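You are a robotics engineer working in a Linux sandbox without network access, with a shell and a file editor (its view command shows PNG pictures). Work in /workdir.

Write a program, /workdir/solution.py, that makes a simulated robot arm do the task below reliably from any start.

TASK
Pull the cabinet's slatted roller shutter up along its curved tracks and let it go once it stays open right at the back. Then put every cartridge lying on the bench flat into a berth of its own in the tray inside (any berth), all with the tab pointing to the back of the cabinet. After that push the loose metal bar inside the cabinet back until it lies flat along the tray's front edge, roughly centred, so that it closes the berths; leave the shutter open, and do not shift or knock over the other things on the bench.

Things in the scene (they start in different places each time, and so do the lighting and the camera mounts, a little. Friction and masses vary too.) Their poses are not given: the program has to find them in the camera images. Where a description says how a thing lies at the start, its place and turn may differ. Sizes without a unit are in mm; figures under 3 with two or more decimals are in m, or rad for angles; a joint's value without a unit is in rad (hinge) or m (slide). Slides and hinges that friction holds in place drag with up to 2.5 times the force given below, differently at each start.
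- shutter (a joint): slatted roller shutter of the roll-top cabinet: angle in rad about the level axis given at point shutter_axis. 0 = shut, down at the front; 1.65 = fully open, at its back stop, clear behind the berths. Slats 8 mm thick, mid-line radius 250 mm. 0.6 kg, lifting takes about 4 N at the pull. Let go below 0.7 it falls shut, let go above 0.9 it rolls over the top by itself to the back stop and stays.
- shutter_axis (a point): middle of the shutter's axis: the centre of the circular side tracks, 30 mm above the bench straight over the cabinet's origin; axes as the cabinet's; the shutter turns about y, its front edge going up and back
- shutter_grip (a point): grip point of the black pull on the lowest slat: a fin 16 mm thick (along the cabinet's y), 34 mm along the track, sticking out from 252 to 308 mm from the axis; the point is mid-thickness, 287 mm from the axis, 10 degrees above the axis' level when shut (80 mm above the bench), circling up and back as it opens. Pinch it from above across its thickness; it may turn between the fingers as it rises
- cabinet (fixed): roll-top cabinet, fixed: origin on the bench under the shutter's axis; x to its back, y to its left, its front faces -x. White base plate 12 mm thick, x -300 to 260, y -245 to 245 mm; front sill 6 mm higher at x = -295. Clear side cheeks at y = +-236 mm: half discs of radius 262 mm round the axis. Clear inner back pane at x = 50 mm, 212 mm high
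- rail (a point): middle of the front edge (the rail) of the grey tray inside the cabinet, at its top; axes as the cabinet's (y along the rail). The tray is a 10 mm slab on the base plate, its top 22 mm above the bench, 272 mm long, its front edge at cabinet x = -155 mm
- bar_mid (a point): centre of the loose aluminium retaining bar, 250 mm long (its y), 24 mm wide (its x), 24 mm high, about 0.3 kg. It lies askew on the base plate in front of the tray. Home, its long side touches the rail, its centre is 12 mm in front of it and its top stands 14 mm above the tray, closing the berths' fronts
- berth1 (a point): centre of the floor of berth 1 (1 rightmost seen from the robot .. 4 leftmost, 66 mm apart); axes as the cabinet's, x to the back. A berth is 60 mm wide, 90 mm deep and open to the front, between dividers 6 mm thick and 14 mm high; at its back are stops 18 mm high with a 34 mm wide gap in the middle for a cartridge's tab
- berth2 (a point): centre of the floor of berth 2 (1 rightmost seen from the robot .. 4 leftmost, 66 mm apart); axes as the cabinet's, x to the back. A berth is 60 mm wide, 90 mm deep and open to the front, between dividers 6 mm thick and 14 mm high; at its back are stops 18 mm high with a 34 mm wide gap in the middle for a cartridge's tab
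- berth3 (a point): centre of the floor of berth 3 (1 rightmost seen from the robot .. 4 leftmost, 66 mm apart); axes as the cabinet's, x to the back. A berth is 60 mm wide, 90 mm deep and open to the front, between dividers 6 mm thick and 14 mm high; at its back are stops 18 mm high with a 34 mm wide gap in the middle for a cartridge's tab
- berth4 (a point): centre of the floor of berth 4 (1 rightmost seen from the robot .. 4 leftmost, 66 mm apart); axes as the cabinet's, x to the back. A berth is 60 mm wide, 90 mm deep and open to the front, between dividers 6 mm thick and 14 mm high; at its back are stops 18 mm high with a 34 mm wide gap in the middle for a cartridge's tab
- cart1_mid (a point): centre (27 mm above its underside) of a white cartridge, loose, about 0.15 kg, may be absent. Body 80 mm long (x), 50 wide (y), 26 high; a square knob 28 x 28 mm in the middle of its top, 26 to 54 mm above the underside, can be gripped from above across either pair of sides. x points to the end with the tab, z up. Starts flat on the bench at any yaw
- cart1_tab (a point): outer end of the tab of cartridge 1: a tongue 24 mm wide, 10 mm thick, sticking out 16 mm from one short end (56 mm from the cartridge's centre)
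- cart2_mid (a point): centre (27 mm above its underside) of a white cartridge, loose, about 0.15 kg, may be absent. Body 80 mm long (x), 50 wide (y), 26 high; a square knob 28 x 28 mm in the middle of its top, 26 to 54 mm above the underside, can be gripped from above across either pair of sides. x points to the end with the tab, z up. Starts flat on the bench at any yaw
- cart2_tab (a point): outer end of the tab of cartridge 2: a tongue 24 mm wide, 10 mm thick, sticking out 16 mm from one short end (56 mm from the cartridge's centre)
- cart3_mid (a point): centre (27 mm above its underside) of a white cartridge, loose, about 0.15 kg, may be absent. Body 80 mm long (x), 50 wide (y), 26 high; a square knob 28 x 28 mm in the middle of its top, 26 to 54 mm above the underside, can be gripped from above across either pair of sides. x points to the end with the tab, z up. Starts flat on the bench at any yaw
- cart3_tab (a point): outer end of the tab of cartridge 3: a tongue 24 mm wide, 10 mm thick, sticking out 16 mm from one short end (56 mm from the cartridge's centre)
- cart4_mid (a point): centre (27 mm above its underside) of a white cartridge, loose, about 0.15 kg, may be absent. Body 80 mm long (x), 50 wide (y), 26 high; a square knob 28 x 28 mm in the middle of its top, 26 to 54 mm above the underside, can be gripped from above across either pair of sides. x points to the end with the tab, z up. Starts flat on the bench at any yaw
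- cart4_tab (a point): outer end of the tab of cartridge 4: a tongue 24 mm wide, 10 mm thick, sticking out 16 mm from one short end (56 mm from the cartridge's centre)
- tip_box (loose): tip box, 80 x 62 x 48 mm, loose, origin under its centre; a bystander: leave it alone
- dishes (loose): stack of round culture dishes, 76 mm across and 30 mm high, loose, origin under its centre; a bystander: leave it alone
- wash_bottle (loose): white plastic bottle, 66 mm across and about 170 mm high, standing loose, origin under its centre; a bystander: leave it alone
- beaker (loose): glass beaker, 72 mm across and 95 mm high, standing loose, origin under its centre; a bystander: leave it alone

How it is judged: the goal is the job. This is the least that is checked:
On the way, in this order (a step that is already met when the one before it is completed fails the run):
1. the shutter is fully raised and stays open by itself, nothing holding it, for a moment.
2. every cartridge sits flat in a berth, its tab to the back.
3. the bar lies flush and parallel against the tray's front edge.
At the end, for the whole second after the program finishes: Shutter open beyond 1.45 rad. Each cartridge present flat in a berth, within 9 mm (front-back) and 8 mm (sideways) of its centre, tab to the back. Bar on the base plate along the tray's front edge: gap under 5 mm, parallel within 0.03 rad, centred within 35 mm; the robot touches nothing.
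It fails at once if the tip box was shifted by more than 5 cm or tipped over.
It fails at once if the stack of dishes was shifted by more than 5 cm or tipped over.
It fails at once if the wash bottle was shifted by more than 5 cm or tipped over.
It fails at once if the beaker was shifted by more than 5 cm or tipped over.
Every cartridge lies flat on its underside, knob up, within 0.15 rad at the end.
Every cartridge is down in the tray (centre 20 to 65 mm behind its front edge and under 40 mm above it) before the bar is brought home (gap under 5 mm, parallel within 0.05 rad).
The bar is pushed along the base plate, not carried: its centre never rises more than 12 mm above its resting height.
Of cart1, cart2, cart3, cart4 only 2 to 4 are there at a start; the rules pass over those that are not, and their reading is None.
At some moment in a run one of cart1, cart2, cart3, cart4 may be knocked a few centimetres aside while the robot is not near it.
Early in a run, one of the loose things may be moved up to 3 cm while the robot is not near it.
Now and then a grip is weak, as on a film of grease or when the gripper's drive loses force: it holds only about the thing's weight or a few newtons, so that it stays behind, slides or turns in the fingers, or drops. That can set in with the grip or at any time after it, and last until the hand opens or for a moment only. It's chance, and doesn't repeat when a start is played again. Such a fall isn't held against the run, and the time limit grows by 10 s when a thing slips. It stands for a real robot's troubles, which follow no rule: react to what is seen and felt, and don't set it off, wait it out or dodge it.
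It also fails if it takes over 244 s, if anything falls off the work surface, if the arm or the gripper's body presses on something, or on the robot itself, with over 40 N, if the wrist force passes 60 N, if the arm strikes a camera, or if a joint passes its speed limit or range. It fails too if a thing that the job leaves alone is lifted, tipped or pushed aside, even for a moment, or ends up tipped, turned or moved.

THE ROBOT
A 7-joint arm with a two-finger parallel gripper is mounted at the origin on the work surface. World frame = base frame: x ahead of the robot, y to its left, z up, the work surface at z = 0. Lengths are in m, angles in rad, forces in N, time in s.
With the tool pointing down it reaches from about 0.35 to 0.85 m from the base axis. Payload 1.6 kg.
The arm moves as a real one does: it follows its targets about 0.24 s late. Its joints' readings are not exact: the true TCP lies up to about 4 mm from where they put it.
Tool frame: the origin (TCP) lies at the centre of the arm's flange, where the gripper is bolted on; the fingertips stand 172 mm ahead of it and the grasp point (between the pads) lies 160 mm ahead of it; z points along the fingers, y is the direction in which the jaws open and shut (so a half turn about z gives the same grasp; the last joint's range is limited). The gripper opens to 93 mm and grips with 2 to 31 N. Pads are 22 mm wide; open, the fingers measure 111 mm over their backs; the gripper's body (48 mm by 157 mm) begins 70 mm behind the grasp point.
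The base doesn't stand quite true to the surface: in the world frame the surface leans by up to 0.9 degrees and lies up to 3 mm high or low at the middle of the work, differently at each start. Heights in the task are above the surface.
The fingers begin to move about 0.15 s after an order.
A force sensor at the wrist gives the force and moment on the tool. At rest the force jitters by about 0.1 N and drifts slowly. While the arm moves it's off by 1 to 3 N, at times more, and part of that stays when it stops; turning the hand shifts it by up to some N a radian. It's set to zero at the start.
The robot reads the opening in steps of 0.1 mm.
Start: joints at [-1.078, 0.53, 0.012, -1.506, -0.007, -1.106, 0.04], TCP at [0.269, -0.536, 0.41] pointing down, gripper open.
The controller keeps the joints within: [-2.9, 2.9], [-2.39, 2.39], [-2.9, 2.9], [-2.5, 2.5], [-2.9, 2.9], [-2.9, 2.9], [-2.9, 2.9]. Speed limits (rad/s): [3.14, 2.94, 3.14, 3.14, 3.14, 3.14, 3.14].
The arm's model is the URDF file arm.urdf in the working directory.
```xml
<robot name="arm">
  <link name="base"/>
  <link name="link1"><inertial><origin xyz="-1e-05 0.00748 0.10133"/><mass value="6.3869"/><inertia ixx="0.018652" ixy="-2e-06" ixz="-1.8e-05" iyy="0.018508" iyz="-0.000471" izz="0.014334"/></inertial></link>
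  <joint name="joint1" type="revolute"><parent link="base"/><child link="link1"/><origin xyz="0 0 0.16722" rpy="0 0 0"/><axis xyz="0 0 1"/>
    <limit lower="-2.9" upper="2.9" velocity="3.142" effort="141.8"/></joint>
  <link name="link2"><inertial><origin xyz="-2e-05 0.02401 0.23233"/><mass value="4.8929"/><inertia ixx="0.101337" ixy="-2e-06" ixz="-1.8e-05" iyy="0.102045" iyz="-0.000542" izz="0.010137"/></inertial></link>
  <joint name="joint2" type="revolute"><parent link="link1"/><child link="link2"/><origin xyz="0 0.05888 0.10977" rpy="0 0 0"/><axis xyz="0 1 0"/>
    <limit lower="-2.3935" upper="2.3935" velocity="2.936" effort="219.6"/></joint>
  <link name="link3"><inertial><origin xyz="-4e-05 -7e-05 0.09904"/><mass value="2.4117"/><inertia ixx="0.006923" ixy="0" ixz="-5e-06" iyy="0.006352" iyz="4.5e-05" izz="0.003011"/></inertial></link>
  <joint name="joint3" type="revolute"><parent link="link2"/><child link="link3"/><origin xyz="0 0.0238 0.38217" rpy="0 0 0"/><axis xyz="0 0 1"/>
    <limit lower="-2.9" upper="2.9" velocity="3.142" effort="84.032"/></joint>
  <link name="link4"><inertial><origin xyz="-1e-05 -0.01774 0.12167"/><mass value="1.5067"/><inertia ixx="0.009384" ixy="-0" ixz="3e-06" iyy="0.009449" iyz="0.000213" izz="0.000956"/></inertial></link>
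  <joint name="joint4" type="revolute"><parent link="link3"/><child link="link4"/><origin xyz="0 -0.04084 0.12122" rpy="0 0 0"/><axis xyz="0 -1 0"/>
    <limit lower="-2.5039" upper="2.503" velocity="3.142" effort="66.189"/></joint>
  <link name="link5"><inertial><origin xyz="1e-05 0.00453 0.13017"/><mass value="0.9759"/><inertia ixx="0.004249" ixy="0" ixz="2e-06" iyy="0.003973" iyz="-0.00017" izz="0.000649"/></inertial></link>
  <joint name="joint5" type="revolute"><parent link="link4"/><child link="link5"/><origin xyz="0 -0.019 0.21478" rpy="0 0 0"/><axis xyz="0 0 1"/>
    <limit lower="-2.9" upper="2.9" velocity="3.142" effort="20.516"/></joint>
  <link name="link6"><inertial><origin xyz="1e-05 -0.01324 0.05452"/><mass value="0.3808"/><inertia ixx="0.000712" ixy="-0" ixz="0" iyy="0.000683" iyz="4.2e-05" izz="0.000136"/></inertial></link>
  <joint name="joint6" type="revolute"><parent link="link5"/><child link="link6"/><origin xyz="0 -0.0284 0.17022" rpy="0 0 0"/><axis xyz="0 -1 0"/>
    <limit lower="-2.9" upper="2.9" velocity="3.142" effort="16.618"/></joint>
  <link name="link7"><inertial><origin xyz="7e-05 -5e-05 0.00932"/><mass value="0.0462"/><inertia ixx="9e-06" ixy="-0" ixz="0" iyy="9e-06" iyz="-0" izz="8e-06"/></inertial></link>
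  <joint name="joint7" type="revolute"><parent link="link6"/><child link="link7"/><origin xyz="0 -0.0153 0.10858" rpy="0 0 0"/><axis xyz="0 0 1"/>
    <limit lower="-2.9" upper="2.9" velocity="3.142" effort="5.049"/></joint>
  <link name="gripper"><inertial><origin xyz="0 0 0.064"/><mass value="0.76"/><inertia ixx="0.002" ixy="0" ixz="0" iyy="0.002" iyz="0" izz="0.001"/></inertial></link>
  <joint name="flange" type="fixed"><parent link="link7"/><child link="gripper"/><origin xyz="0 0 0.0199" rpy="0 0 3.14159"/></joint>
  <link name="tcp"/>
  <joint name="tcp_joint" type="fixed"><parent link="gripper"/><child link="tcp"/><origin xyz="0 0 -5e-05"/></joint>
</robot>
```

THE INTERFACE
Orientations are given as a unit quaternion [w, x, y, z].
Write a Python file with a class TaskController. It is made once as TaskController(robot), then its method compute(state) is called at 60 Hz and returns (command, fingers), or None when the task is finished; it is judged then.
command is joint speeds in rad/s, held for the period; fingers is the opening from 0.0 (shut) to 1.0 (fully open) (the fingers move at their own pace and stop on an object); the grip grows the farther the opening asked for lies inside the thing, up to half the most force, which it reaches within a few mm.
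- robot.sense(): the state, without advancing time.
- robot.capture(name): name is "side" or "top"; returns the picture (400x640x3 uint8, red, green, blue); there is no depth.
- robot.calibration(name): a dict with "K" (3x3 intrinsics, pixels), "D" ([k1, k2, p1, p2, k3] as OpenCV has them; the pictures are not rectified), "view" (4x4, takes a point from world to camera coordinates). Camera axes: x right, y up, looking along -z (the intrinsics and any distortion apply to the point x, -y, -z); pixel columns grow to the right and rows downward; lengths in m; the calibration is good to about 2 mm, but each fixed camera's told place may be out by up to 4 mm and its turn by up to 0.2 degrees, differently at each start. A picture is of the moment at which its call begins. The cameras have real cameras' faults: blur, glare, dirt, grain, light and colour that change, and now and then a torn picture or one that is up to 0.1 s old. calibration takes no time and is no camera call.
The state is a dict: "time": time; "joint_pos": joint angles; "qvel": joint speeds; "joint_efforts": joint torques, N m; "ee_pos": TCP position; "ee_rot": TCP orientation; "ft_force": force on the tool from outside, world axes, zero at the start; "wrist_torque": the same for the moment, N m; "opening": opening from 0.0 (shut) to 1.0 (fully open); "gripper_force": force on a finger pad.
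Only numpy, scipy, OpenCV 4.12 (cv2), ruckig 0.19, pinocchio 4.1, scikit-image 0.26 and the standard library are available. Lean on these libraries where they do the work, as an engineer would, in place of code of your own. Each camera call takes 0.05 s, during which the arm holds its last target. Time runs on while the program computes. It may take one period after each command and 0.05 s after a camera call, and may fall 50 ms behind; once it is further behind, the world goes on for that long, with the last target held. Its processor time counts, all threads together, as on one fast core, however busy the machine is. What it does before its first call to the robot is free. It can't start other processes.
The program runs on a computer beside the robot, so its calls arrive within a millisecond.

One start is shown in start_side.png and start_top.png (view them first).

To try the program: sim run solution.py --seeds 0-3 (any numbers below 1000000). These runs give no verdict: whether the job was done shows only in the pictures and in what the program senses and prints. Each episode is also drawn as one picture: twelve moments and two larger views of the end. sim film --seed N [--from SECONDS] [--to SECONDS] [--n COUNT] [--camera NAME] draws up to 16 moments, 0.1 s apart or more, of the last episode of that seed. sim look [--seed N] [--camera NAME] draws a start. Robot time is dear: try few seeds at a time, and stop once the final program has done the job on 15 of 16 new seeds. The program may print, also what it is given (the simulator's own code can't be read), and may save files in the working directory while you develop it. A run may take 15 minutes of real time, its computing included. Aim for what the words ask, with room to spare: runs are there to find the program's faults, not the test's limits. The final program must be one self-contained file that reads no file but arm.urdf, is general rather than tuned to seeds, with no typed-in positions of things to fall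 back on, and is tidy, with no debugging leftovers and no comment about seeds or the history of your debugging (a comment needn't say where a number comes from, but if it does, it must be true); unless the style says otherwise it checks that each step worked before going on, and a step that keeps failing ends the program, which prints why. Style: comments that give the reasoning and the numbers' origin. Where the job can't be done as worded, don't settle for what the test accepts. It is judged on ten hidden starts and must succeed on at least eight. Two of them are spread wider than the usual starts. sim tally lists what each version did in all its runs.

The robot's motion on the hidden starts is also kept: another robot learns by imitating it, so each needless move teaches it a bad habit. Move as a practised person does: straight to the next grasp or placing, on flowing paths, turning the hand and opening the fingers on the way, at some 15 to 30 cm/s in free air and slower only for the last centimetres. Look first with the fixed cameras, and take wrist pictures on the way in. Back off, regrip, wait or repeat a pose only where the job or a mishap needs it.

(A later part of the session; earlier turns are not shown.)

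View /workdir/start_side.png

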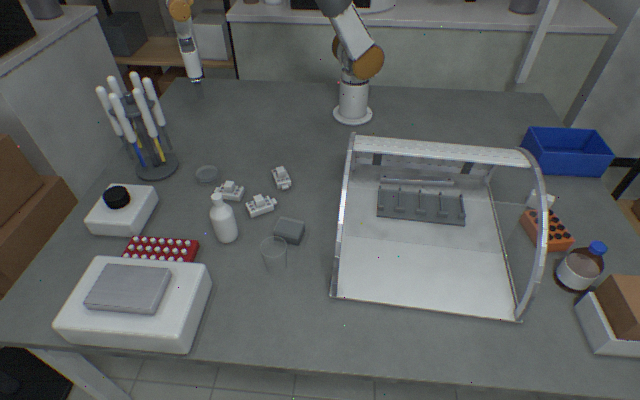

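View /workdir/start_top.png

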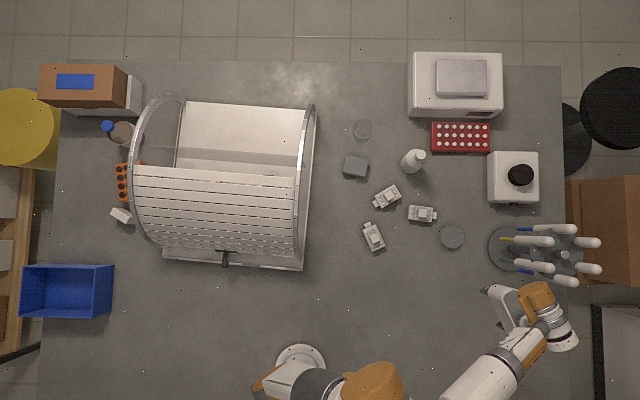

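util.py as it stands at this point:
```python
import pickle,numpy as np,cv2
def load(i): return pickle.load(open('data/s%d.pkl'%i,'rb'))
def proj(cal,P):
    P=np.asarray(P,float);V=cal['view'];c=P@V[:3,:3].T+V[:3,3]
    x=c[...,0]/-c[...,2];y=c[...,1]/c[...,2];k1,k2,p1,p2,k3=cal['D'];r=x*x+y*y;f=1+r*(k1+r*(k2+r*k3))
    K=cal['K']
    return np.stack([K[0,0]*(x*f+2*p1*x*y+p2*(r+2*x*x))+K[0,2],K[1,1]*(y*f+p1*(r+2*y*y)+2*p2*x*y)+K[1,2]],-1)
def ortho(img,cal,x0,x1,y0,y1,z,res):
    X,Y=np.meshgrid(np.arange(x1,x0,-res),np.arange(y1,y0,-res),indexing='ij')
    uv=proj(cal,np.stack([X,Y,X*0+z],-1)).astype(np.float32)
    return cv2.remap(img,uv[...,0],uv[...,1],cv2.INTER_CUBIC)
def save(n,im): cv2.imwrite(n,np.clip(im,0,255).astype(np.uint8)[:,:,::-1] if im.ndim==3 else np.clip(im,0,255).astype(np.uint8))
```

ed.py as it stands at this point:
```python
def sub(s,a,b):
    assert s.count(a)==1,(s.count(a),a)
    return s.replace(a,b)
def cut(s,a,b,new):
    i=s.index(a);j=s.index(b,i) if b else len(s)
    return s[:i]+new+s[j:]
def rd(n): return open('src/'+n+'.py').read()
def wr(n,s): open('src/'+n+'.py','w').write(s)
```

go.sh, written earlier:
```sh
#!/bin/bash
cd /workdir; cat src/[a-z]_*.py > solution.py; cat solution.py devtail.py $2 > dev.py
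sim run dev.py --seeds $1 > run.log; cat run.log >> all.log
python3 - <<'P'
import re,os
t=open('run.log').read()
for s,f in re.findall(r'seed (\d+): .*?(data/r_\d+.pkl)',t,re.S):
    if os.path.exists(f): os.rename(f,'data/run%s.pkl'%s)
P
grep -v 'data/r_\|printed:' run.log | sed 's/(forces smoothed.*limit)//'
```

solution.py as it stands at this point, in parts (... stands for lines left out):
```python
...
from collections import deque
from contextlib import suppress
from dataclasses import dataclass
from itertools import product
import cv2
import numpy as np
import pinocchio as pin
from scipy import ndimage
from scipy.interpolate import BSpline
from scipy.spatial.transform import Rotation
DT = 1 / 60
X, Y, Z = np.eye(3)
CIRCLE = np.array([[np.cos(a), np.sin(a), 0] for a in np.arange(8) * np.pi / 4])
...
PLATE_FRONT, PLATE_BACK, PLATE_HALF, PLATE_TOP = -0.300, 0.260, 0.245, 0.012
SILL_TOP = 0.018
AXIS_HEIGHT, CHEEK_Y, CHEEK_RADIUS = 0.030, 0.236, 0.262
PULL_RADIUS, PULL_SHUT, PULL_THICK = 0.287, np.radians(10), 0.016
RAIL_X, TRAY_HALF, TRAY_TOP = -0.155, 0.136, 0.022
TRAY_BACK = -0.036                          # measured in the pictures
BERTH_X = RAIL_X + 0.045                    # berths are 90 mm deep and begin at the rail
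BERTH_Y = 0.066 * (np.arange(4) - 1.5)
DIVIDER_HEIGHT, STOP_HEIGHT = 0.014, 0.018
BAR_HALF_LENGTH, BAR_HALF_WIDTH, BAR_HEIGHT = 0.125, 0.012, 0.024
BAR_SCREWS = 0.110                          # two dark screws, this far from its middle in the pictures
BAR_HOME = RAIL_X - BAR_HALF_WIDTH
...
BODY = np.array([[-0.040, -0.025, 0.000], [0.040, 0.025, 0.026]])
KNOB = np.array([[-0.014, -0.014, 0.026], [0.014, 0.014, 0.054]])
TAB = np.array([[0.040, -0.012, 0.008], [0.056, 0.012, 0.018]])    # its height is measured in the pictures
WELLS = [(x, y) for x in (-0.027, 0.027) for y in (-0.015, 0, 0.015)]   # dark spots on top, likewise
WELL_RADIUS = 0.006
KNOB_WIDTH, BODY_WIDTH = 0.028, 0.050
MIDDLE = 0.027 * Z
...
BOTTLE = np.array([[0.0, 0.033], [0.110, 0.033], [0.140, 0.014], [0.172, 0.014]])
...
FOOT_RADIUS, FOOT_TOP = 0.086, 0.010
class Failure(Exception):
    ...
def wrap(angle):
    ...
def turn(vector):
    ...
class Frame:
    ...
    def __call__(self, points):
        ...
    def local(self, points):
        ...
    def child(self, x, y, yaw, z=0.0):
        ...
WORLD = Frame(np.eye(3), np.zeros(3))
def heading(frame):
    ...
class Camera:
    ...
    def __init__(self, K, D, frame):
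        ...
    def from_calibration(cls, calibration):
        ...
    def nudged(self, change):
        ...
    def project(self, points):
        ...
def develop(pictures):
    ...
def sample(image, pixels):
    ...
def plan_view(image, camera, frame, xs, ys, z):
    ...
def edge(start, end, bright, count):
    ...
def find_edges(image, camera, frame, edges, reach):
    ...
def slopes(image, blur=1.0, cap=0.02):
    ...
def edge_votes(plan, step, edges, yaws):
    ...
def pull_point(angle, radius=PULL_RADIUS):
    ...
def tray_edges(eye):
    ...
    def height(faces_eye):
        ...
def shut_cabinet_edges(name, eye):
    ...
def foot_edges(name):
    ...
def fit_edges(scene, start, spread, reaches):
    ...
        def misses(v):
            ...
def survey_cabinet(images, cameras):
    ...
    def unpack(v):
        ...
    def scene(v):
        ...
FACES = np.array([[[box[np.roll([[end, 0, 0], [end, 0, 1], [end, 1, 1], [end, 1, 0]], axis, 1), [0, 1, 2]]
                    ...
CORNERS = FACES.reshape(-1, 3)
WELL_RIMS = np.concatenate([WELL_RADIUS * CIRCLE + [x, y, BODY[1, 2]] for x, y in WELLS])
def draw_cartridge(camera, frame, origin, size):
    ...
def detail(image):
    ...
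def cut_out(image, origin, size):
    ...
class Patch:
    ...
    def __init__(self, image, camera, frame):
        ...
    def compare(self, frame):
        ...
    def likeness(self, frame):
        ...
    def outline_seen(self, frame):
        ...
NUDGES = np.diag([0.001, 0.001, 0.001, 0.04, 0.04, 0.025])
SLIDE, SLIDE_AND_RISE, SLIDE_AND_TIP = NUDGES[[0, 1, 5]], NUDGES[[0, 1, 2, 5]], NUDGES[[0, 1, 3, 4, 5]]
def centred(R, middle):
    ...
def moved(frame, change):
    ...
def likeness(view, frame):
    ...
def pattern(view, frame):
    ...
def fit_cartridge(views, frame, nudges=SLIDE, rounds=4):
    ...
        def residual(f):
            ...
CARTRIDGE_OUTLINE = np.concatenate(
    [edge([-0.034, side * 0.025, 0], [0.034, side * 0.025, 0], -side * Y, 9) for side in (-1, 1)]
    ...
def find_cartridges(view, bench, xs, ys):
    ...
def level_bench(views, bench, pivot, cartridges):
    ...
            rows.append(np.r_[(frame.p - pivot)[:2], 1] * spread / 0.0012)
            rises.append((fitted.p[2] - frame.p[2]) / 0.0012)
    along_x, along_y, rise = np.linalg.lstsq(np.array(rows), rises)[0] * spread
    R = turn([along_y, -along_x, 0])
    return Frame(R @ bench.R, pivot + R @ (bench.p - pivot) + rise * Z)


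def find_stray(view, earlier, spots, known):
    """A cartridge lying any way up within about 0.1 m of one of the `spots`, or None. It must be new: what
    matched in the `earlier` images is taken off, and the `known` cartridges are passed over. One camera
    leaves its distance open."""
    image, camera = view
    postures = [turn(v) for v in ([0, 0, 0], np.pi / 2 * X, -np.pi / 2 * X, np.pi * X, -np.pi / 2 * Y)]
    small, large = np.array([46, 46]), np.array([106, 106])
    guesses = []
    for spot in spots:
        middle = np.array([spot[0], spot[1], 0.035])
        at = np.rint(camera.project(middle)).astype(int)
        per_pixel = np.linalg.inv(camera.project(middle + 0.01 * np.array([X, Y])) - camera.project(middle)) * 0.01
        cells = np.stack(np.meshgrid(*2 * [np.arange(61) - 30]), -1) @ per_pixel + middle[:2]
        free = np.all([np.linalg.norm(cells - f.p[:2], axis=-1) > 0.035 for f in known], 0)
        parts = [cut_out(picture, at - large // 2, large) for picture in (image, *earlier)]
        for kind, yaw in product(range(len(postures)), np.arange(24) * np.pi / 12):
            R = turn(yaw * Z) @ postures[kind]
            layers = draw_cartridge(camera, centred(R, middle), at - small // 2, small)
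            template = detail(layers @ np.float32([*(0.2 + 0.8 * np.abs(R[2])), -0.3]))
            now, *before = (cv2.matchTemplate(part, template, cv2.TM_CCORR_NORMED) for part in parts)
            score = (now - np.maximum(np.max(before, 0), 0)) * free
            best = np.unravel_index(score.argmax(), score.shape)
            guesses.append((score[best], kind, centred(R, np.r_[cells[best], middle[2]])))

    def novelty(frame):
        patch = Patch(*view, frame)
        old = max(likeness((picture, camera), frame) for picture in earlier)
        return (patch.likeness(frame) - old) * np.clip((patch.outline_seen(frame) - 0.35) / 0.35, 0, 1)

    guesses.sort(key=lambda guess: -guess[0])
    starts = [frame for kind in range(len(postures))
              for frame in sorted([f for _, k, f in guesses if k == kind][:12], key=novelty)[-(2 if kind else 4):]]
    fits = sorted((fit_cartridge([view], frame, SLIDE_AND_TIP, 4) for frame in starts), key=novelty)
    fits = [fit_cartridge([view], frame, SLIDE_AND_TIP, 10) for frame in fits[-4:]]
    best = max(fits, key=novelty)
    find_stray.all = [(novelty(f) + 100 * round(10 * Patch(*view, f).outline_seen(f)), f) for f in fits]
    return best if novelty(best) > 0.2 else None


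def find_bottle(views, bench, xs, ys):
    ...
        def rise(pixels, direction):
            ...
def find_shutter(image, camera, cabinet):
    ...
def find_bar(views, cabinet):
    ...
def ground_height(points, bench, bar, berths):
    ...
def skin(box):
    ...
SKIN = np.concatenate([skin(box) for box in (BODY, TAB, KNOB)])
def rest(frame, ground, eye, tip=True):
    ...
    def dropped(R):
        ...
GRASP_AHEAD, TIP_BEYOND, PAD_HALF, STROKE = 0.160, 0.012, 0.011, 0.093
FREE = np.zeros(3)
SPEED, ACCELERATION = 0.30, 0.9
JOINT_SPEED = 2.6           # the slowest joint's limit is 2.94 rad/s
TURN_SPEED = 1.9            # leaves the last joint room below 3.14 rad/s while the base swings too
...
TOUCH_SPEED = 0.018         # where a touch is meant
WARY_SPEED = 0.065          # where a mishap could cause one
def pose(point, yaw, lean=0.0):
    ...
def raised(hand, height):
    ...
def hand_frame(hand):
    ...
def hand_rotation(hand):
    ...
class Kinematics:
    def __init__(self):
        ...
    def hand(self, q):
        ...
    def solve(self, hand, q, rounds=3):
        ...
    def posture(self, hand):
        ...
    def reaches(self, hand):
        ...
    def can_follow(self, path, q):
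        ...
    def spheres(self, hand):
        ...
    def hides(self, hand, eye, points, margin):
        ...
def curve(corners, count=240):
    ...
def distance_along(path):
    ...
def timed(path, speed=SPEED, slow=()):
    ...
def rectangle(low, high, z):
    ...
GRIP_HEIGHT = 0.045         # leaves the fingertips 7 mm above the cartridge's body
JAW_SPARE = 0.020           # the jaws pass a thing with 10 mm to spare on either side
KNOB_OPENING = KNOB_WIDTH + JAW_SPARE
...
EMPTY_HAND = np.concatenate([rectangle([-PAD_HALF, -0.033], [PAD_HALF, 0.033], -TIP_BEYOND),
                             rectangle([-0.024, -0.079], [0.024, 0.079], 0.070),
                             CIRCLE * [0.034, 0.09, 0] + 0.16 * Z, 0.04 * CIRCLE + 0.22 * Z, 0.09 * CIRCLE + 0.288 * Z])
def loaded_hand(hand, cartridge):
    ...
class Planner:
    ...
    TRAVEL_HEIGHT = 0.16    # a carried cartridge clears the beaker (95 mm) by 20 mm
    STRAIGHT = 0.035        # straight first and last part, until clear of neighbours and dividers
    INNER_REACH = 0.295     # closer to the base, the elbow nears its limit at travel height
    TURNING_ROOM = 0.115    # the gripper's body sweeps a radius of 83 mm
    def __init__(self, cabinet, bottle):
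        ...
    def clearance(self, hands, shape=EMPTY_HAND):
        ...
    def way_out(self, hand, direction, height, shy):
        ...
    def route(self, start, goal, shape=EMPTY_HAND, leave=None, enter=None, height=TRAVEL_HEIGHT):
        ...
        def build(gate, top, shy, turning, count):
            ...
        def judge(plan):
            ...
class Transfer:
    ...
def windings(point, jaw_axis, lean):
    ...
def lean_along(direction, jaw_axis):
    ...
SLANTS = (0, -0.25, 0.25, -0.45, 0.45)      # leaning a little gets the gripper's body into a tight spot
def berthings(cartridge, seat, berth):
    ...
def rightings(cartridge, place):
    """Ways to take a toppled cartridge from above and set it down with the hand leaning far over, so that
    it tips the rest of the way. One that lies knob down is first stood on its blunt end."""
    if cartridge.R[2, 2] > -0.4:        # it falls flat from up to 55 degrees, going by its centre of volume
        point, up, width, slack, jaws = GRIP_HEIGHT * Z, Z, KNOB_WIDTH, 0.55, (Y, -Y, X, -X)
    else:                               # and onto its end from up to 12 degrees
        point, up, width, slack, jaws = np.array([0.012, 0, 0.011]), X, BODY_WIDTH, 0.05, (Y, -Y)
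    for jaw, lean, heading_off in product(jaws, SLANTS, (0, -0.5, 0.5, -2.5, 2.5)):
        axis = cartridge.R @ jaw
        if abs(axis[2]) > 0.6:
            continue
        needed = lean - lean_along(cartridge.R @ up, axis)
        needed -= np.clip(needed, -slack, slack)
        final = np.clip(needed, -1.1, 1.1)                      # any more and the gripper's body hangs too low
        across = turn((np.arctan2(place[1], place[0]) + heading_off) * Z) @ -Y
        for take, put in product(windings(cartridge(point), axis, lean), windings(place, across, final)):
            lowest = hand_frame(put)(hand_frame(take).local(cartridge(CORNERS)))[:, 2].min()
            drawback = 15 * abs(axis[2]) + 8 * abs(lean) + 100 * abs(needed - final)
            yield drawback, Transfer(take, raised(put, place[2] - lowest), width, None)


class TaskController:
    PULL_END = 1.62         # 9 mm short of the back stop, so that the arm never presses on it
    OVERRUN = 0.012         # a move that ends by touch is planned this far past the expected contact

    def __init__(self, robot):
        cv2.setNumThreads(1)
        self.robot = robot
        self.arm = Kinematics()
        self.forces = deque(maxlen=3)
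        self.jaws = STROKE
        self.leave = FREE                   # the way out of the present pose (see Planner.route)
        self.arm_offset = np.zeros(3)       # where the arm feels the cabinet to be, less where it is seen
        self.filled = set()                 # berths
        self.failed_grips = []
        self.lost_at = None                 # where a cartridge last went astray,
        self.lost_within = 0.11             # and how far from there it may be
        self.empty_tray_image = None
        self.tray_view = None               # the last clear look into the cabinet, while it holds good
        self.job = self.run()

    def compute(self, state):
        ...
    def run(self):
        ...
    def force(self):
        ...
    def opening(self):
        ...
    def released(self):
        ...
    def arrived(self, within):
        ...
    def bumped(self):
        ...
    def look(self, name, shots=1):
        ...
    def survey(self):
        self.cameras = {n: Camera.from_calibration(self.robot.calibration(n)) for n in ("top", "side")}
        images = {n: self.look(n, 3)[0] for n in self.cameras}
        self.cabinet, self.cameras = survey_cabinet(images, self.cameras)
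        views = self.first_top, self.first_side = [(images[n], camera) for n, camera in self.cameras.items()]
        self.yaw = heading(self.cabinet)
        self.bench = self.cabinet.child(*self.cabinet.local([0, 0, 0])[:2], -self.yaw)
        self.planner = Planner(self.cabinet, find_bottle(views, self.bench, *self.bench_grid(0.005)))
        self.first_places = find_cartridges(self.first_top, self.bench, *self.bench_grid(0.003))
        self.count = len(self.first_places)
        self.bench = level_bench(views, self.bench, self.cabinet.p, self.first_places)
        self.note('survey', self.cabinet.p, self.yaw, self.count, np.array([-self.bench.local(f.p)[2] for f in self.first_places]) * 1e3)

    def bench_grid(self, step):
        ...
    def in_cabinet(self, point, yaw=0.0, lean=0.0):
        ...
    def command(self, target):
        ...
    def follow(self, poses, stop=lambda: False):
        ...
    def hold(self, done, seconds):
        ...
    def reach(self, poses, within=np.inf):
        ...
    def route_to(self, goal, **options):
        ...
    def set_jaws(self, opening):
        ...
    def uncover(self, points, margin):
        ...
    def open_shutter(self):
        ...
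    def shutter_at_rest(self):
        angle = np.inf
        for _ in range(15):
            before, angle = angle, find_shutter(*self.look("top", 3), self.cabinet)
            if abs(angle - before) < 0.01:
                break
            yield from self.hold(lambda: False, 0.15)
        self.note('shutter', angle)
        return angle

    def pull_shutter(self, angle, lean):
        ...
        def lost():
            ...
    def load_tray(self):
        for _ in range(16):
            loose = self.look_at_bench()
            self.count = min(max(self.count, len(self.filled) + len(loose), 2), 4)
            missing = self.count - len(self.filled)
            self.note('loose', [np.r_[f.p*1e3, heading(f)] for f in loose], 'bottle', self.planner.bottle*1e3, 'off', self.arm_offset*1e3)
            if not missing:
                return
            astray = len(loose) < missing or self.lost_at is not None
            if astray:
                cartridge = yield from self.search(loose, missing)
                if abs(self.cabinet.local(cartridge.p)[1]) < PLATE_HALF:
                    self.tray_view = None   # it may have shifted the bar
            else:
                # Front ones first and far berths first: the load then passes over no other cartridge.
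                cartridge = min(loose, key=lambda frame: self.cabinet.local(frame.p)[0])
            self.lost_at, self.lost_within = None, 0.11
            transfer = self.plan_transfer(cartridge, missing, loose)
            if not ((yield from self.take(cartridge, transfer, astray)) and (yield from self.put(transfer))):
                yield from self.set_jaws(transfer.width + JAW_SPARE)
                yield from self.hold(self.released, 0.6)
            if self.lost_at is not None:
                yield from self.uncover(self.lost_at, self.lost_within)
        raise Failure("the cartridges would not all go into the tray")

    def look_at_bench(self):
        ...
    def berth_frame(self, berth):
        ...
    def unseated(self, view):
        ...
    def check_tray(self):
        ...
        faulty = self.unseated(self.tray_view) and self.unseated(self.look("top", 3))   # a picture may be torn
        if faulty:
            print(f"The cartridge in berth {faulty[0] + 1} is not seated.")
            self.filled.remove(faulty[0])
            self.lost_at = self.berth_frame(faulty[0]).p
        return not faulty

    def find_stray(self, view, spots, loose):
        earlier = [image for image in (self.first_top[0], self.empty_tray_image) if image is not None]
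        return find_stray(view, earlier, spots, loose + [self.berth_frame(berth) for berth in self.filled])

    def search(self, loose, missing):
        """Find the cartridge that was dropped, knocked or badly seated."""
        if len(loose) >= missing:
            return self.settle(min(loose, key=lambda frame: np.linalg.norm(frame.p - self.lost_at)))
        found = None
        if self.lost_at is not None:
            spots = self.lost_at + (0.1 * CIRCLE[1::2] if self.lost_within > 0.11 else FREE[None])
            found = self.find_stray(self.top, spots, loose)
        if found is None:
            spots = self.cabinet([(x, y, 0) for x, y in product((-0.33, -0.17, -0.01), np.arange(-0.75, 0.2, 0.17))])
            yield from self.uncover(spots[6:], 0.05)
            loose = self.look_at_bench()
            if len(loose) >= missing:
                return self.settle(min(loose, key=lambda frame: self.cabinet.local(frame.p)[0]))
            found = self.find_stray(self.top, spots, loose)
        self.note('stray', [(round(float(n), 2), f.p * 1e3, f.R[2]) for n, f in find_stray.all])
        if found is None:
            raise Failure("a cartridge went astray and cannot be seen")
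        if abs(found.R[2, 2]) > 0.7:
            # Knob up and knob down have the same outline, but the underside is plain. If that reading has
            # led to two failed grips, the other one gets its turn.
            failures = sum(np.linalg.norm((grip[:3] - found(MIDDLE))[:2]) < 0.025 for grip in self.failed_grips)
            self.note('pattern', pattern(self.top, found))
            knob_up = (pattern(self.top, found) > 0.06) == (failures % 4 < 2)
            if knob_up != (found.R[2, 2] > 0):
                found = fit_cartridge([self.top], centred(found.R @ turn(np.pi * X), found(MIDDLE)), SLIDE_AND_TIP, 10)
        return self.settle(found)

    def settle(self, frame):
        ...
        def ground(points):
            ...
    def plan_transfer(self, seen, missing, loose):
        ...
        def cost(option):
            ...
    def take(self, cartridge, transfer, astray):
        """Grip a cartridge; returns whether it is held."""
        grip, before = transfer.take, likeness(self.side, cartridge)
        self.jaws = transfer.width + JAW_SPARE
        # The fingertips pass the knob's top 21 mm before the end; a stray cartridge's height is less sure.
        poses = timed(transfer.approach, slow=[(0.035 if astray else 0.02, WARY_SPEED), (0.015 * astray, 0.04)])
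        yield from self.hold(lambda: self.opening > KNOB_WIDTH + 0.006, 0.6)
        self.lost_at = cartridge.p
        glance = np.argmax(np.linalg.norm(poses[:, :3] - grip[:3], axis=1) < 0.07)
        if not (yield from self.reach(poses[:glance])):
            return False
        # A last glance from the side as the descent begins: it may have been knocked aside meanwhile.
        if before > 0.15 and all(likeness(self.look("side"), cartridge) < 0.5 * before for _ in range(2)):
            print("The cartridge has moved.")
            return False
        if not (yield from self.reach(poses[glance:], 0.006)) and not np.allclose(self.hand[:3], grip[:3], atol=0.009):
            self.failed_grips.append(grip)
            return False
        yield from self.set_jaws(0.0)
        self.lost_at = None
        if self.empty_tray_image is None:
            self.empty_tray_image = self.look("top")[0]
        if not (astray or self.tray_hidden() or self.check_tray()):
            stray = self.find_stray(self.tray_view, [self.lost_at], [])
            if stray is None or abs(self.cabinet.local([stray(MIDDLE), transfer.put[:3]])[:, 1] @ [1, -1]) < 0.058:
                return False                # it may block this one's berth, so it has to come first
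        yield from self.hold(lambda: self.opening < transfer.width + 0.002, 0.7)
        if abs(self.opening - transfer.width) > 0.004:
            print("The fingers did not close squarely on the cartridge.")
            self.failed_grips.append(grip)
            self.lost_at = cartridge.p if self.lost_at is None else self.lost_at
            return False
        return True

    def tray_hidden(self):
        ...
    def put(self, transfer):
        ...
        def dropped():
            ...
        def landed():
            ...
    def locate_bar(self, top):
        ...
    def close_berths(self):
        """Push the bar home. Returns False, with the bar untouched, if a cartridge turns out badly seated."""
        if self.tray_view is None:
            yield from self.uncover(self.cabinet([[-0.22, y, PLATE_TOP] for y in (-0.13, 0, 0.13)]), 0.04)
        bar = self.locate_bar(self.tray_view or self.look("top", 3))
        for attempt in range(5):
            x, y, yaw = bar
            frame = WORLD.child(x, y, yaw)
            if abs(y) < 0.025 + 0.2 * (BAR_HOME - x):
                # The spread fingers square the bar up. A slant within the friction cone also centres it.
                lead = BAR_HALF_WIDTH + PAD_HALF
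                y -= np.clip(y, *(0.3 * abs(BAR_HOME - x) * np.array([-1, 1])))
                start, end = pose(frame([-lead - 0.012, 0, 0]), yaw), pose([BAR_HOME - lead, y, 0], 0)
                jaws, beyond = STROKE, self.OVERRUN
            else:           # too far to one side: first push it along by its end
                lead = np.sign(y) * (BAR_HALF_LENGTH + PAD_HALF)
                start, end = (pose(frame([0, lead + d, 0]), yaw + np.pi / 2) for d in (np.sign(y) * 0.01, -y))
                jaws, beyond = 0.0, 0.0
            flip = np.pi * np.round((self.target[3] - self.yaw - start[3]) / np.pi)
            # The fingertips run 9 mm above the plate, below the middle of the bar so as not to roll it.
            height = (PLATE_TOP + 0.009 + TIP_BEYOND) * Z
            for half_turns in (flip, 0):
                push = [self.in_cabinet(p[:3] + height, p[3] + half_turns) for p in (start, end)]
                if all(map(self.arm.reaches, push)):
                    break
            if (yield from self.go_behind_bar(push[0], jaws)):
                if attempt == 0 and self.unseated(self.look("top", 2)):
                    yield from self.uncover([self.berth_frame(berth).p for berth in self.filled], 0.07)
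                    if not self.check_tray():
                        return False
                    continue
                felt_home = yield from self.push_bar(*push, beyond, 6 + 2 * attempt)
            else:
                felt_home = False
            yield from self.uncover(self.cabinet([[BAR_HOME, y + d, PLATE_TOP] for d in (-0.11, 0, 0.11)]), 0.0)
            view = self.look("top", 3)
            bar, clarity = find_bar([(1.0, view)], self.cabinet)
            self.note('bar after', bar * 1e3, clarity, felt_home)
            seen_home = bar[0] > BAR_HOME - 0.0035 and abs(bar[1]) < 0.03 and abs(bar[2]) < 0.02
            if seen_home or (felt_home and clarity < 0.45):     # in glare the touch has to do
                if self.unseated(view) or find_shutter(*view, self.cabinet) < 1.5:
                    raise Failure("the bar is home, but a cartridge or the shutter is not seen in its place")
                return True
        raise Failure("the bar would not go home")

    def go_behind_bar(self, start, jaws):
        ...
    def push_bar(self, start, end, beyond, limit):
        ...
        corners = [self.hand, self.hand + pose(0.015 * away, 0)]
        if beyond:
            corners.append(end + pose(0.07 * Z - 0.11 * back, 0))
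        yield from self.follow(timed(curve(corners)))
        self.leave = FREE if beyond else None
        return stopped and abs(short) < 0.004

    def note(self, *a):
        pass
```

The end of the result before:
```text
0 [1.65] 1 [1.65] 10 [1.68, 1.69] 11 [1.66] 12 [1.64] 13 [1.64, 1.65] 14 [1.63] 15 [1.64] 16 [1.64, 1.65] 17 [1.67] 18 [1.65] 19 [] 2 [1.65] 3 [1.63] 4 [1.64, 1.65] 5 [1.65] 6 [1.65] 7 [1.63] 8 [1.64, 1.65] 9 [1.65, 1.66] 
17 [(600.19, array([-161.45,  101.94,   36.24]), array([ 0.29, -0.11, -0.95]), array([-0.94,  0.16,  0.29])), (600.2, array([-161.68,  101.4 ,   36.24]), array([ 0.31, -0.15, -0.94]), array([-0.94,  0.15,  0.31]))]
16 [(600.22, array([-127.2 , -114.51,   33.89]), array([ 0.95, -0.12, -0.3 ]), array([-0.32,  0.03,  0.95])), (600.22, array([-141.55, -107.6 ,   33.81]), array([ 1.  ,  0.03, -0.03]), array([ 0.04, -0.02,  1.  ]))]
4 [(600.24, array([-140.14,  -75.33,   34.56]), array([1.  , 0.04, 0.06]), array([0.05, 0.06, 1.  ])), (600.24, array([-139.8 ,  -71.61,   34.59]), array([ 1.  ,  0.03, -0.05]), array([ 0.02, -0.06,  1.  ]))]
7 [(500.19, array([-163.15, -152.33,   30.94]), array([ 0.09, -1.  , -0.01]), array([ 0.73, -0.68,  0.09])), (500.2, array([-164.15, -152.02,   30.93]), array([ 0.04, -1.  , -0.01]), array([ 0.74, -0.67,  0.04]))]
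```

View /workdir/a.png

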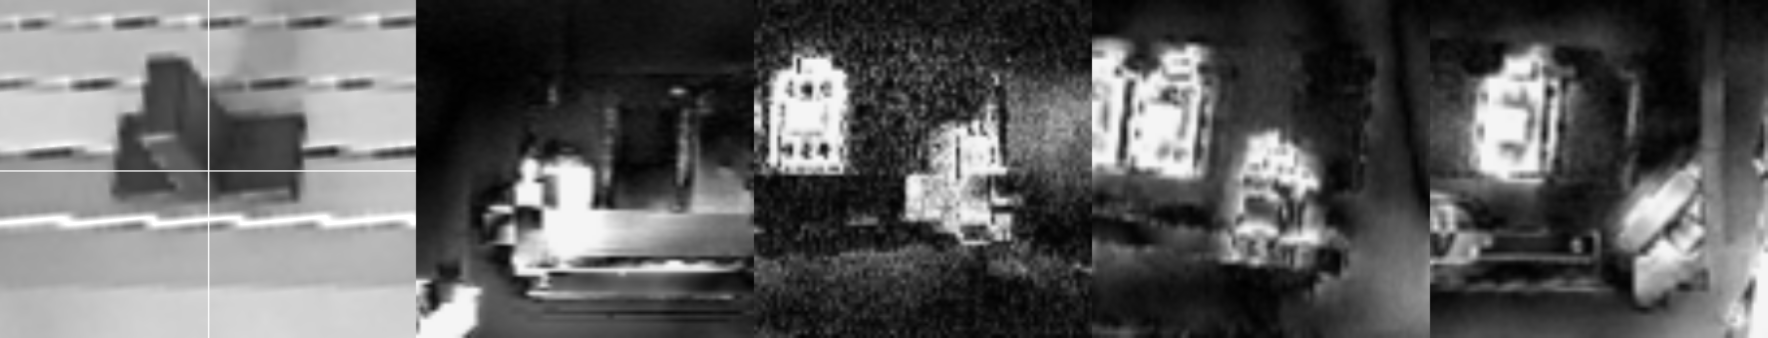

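```bash
cd /workdir; OMP_NUM_THREADS=1 python3 - <<'E'
from util import *
from solution import *
np.set_printoptions(precision=2,suppress=True,linewidth=200)
for sd,t0,sp in((17,20.8,[-.12,.09]),(16,30.7,[-.15,-.06]),(4,43.5,[-.14,-.04]),(7,28.1,[-.14,-.1]),(13,10.4,[-.14,0])):
    d=pickle.load(open('data/run%s.pkl'%sd,'rb'));F=Frame(*d['cab']);k=d['cams']['top'];c=Camera(k[0],k[1],Frame(k[2],k[3]))
    P=[(t,p) for t,n,p in d['pics'] if n=='top'];g=lambda a,b:[p for t,p in P if a<t<b]
    ref=develop(g(13 if sd==17 else 9,17)[:1]);im=develop(g(t0-.4,t0+.4)[-2:])
    lo,hi=np.percentile(plan_view(im,c,F,np.arange(-.28,0,.004),np.arange(-.2,.2,.004),.02),[10,80])
    for a in(.35,.55,.75):
        v=float(lo+a*(hi-lo));fold=lambda x:-abs(x-v)
        r=find_stray((fold(im),c),[fold(ref)],F([*sp,0])+.1*CIRCLE[1::2],[F.child(BERTH_X,BERTH_Y[b],0) for b in {4:[2,3],16:[2],7:[1]}.get(sd,[])])
        print(sd,a,[(round(float(n),2),F.local(f(MIDDLE))*1e3,f.R[2],f.R[:,0]) for n,f in find_stray.all[-1:]])
E
```

```text
17 0.35 [(600.31, array([-187.  ,  -36.19,   37.48]), array([-0.15, -0.32, -0.94]), array([-0.02,  0.99, -0.15]))]
17 0.55 [(700.24, array([-178.81,  -34.75,   37.39]), array([-0.08, -0.02,  1.  ]), array([-0.  ,  1.  , -0.08]))]
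17 0.75 [(700.26, array([-261.72,  229.92,   36.27]), array([ 0.23,  0.29, -0.93]), array([ 0.18, -0.96,  0.23]))]
16 0.35 [(600.25, array([-191.61,  -88.26,   33.52]), array([ 0.98, -0.2 , -0.01]), array([-0.03,  0.2 ,  0.98]))]
16 0.55 [(600.23, array([-314.45,   46.83,   33.1 ]), array([ 0.16,  0.16, -0.97]), array([-0.  ,  0.99,  0.16]))]
16 0.75 [(700.38, array([-165.55, -128.46,   33.57]), array([-0.08,  1.  ,  0.02]), array([ 1.  ,  0.03, -0.08]))]
4 0.35 [(600.17, array([-184.44,  -69.11,   34.04]), array([ 0.99, -0.12, -0.11]), array([-0.09,  0.14,  0.99]))]
4 0.55 [(600.22, array([-158.92,   42.95,   35.03]), array([0.99, 0.09, 0.08]), array([-0.06,  0.1 ,  0.99]))]
4 0.75 [(600.21, array([-186.88,   86.35,   34.94]), array([ 0.14, -0.99,  0.04]), array([-0.12, -0.98,  0.14]))]
7 0.35 [(600.22, array([-146.82,  -21.79,   30.33]), array([-0.63,  0.76,  0.16]), array([ 0.23,  0.74, -0.63]))]
7 0.55 [(600.17, array([-219.14, -183.58,   30.67]), array([0.02, 1.  , 0.08]), array([ 0.93, -0.37,  0.02]))]
7 0.75 [(800.56, array([-84.32, -31.37,  30.88]), array([ 0.91, -0.27, -0.31]), array([ 0.31, -0.27,  0.91]))]
13 0.35 [(500.02, array([-64.44, -96.32,  34.32]), array([ 0.99, -0.01, -0.13]), array([-0.13, -0.  ,  0.99]))]
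13 0.55 [(500.01, array([-148.92, -165.94,   33.38]), array([ 0.29, -0.96,  0.03]), array([-0.24, -0.92,  0.29]))]
13 0.75 [(500.02, array([-133.37, -169.27,   33.58]), array([-0.01,  0.06,  1.  ]), array([ 0.97, -0.23, -0.01]))]
```

```bash
cd /workdir; python3 - <<'E'
from ed import *
s=rd('f_job')
s=cut(s,"    def search(","        if abs(found.R[2, 2]) > 0.7:",'''    def search(self, loose, missing):
        """Find the cartridge that was dropped, knocked or badly seated: first where it was lost, then over
        the whole bench and cabinet, with the arm and its shadow well out of the way."""
        found = None
        areas = [self.cabinet(list(product((-0.35, -0.18, -0.01), ys, [0]))) for ys in
                 ((-0.32, -0.49, -0.66), (-0.16, 0, 0.16))]
        if self.lost_at is not None:
            if len(loose) >= missing:
                return self.settle(min(loose, key=lambda frame: np.linalg.norm(frame.p - self.lost_at)))
            spots = self.lost_at + (0.1 * CIRCLE[1::2] if self.lost_within > self.NEARBY else np.zeros((1, 3)))
            found = self.find_stray(self.top, spots, loose, 0.33)
            areas.sort(key=lambda area: np.linalg.norm(area - self.lost_at, axis=1).min())
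        while found is None:
            if not areas:
                raise Failure("a cartridge went astray and cannot be seen")
            spots = areas.pop(0)
            yield from self.uncover(spots, 0.08)
            loose = self.look_at_bench()
            if len(loose) >= missing:
                return self.settle(min(loose, key=lambda frame: self.cabinet.local(frame.p)[0]))
            found = self.find_stray(self.top, spots, loose, 0.22)
''')
s=sub(s,"def find_stray(self, view, spots, loose):","def find_stray(self, view, spots, loose, least):")
s=sub(s,"for berth in self.filled])\n\n    def search","for berth in self.filled], least)\n\n    def search")
s=sub(s,"[self.lost_at], [])","[self.lost_at], [], 0.33)")
s=sub(s,"self.lost_within = 0.11             #","self.lost_within = self.NEARBY      #")
s=sub(s,"None, 0.11\n","None, self.NEARBY\n")
s=sub(s,"past the expected contact\n","past the expected contact\n    NEARBY = 0.11           # how far a knock or a short fall may take a cartridge\n    OFF_CENTRE = 0.025      # the most that the bar is left to one side\n")
s=sub(s,"abs(y) < 0.025 + 0.2 *","abs(y) < self.OFF_CENTRE - 0.003 + 0.2 *")
s=sub(s,"abs(bar[1]) < 0.03 and","abs(bar[1]) < self.OFF_CENTRE and")
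s=sub(s,"""            self.empty_tray_image = self.look("top")[0]
""","""            self.empty_tray_image = self.look("top")[0]
            if find_shutter(self.empty_tray_image, self.cameras["top"], self.cabinet) < 1.5:
                if (yield from self.shutter_at_rest()) < 1.5:
                    raise Failure("the shutter did not stay open")
""")
wr('f_job',s)
s=rd('c_cart')
s=sub(s,"spots, known):","spots, known, least):");s=sub(s,"novelty(best) > 0.2 ","novelty(best) > least ")
s=sub(s,"""or None. It must be new: what
    matched in the `earlier` images is taken off, and the `known` cartridges are passed over. One camera
    leaves its distance open.""","""or None if nothing has the
    `least` likeness. It must be new: what matched in the `earlier` images is taken off, and the `known`
    cartridges are passed over. One camera leaves its distance open.""")
s=cut(s,"    find_stray.all","    return best if","")
wr('c_cart',s)
E
cat > build.sh <<'E'
cd /workdir; cat src/[a-z]_*.py > full.py
python3 - <<'P'
t=open('full.py').read().replace("\n    def note(self, *a):\n        pass\n","")
open('solution.py','w').write(''.join(l for l in t.splitlines(True) if 'self.note(' not in l))
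P
E
sed -i 's|cat src/\[a-z\]_\*.py > solution.py; cat solution.py|bash build.sh; cat full.py|' go.sh
cat > inject3.py <<'E'

_D=TaskController
class TaskController(_D):
    OFF_CENTRE=0.005
    def push_bar(s,*a):
        s.OFF_CENTRE=0.025
        return (yield from super().push_bar(*a))
E
F='drawn\| berth [0-3] -\?[0-9]\| loose\|settle'; ./go.sh 19,17 inject.py | grep -v "$F"; ./go.sh 20 inject3.py | grep -v "$F"
```

```text
seed 19: ran (38.28 s, 1.16 s of it while the program computed)
  peaks : {'wrist_N': 25.01, 'joint_speed': 0.44}
    0.0 survey [0.68 0.19 0.  ] -0.07 2 [-2.46 -1.86]
    6.9 plan [ 0.52 -0.37  0.04 -0.    0.  ] [ 0.57  0.16  0.07 -0.07  0.  ] 1 0.23
    A cartridge slipped from the fingers.
    14.3 drop [-114.42  -38.32   97.05]
    16.0 pattern 0.11
    16.0 bar [-212.5    9.5    0. ] 0.70
    16.0 plan [ 0.57  0.17  0.07 -0.02  0.  ] [ 0.57  0.16  0.07 -0.07  0.  ] 1 5.45
    20.2 put [ 0.25 -0.03  6.76] [-0.04 -0.61  4.1 ]
    20.2 plan [ 0.53 -0.22  0.04 -0.17  0.  ] [0.57 0.1  0.07 3.07 0.  ] 0 4.38
    A cartridge slipped from the fingers.
    24.4 drop [-125.77 -417.41   68.78]
    26.1 plan [ 0.53 -0.22  0.04 -0.17  0.  ] [0.57 0.1  0.07 3.07 0.  ] 0 4.59
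    32.5 put [ 0.47 -0.09  1.04] [-1.89 -0.32  3.82]
    32.5 bar [-214.    8.    8.] 0.70
    35.8 push True -1.61 [-6.55  0.26  5.62]
    36.8 bar after [-167.5    3.5   -8. ] 0.89 True
    Done: 2 cartridges are berthed, the bar is home and the shutter is open.
seed 17: ran (71.63 s, 1.62 s of it while the program computed)
  peaks : {'wrist_N': 59.76, 'joint_speed': 0.68}
    0.0 survey [ 0.63  0.26 -0.  ] -0.02 4 [ 0.08 -0.02 -0.08 -0.17]
    7.1 plan [ 0.36 -0.37  0.04 -0.89  0.  ] [ 0.52  0.35  0.07 -0.02  0.  ] 3 1.91
    A cartridge slipped from the fingers.
    11.9 drop [-263.15 -633.83   73.84]
    13.4 plan [ 0.36 -0.37  0.04 -0.9   0.  ] [ 0.52  0.35  0.07 -0.02  0.  ] 3 1.25
    19.9 put [ 0.21 -0.01  3.67] [-2.3  -1.14  5.84]
    20.0 plan [ 0.53 -0.43  0.04 -0.24  0.  ] [0.52 0.29 0.07 3.12 0.  ] 2 4.64
    A cartridge slipped from the fingers.
    25.1 drop [ -87.87 -681.42   73.1 ]
    26.8 plan [ 0.53 -0.42  0.04 -0.24  0.  ] [0.52 0.29 0.07 3.12 0.  ] 2 4.66
    33.9 put [ 0.14 -0.27  3.63] [-1.34 -0.97  6.11]
    33.9 plan [ 0.59 -0.26  0.04  1.61  0.  ] [0.52 0.22 0.07 3.12 0.  ] 1 4.12
    A cartridge slipped from the fingers.
    40.0 drop [-289.63 -317.77  162.37]
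    41.4 plan [ 0.36 -0.06  0.04  2.02  0.  ] [0.52 0.22 0.07 3.12 0.  ] 1 3.18
    48.3 put [ 0.09 -0.04  1.88] [-1.38 -0.32  5.91]
    48.3 plan [ 0.6  -0.09  0.04  2.66  0.  ] [ 0.52  0.15  0.06 -0.02  0.  ] 0 3.29
    56.0 put [ 0.12 -0.17  2.66] [-1.21 -0.68  3.65]
    56.0 bar [-214.   -4.   24.] 0.67
    58.5 push True 41.19 [-8.86  2.41  9.41]
    59.4 bar after [-211.   -4.    8.] 0.89 False
    61.2 push True 38.05 [-8.33  1.75 10.46]
    62.0 bar after [-206.5   -5.5    0. ] 0.92 False
    63.8 push True 33.47 [-13.66   2.52  20.44]
    64.7 bar after [-202.    -5.5    0. ] 0.90 False
    66.5 push True 28.61 [-13.52   2.12  17.91]
    67.3 bar after [-197.5   -4.     0. ] 0.90 False
    69.2 push True 23.85 [-18.14   2.37  29.64]
    70.1 bar after [-193.   -4.    0.] 0.91 False
    Stopped: the bar would not go home.
2 run
seed 20: ran (44.13 s, 0.43 s of it while the program computed)
  peaks : {'wrist_N': 16.4, 'joint_speed': 0.51}
    0.0 survey [ 0.65  0.27 -0.  ] 0.00 3 [0.47 0.5  0.42]
    7.0 plan [ 0.42 -0.56  0.05  1.48  0.  ] [0.53 0.3  0.06 0.   0.  ] 2 3.00
    16.7 put [0.55 0.26 1.15] [-1.3   0.44  4.22]
    16.7 plan [ 0.42 -0.38  0.05  0.78  0.  ] [0.53 0.23 0.07 3.15 0.  ] 1 4.18
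    25.0 put [0.5  0.18 1.65] [-0.65 -0.42  2.2 ]
    25.0 plan [ 0.5  -0.43  0.05  0.47  0.  ] [0.53 0.17 0.07 3.15 0.  ] 0 6.41
    33.9 put [0.59 0.2  0.67] [-0.41  0.02  3.41]
    33.9 bar [-212.5  -16.    80. ] 0.75
    37.0 push False -0.50 [-0.3  -0.86  0.74]
    38.4 bar after [-217.    -2.5   72. ] 0.55 False
    41.7 push True -0.57 [-8.38 -0.23  7.92]
    42.6 bar after [-167.5   -1.   -16. ] 0.89 True
    Done: 3 cartridges are berthed, the bar is home and the shutter is open.
1 run
```

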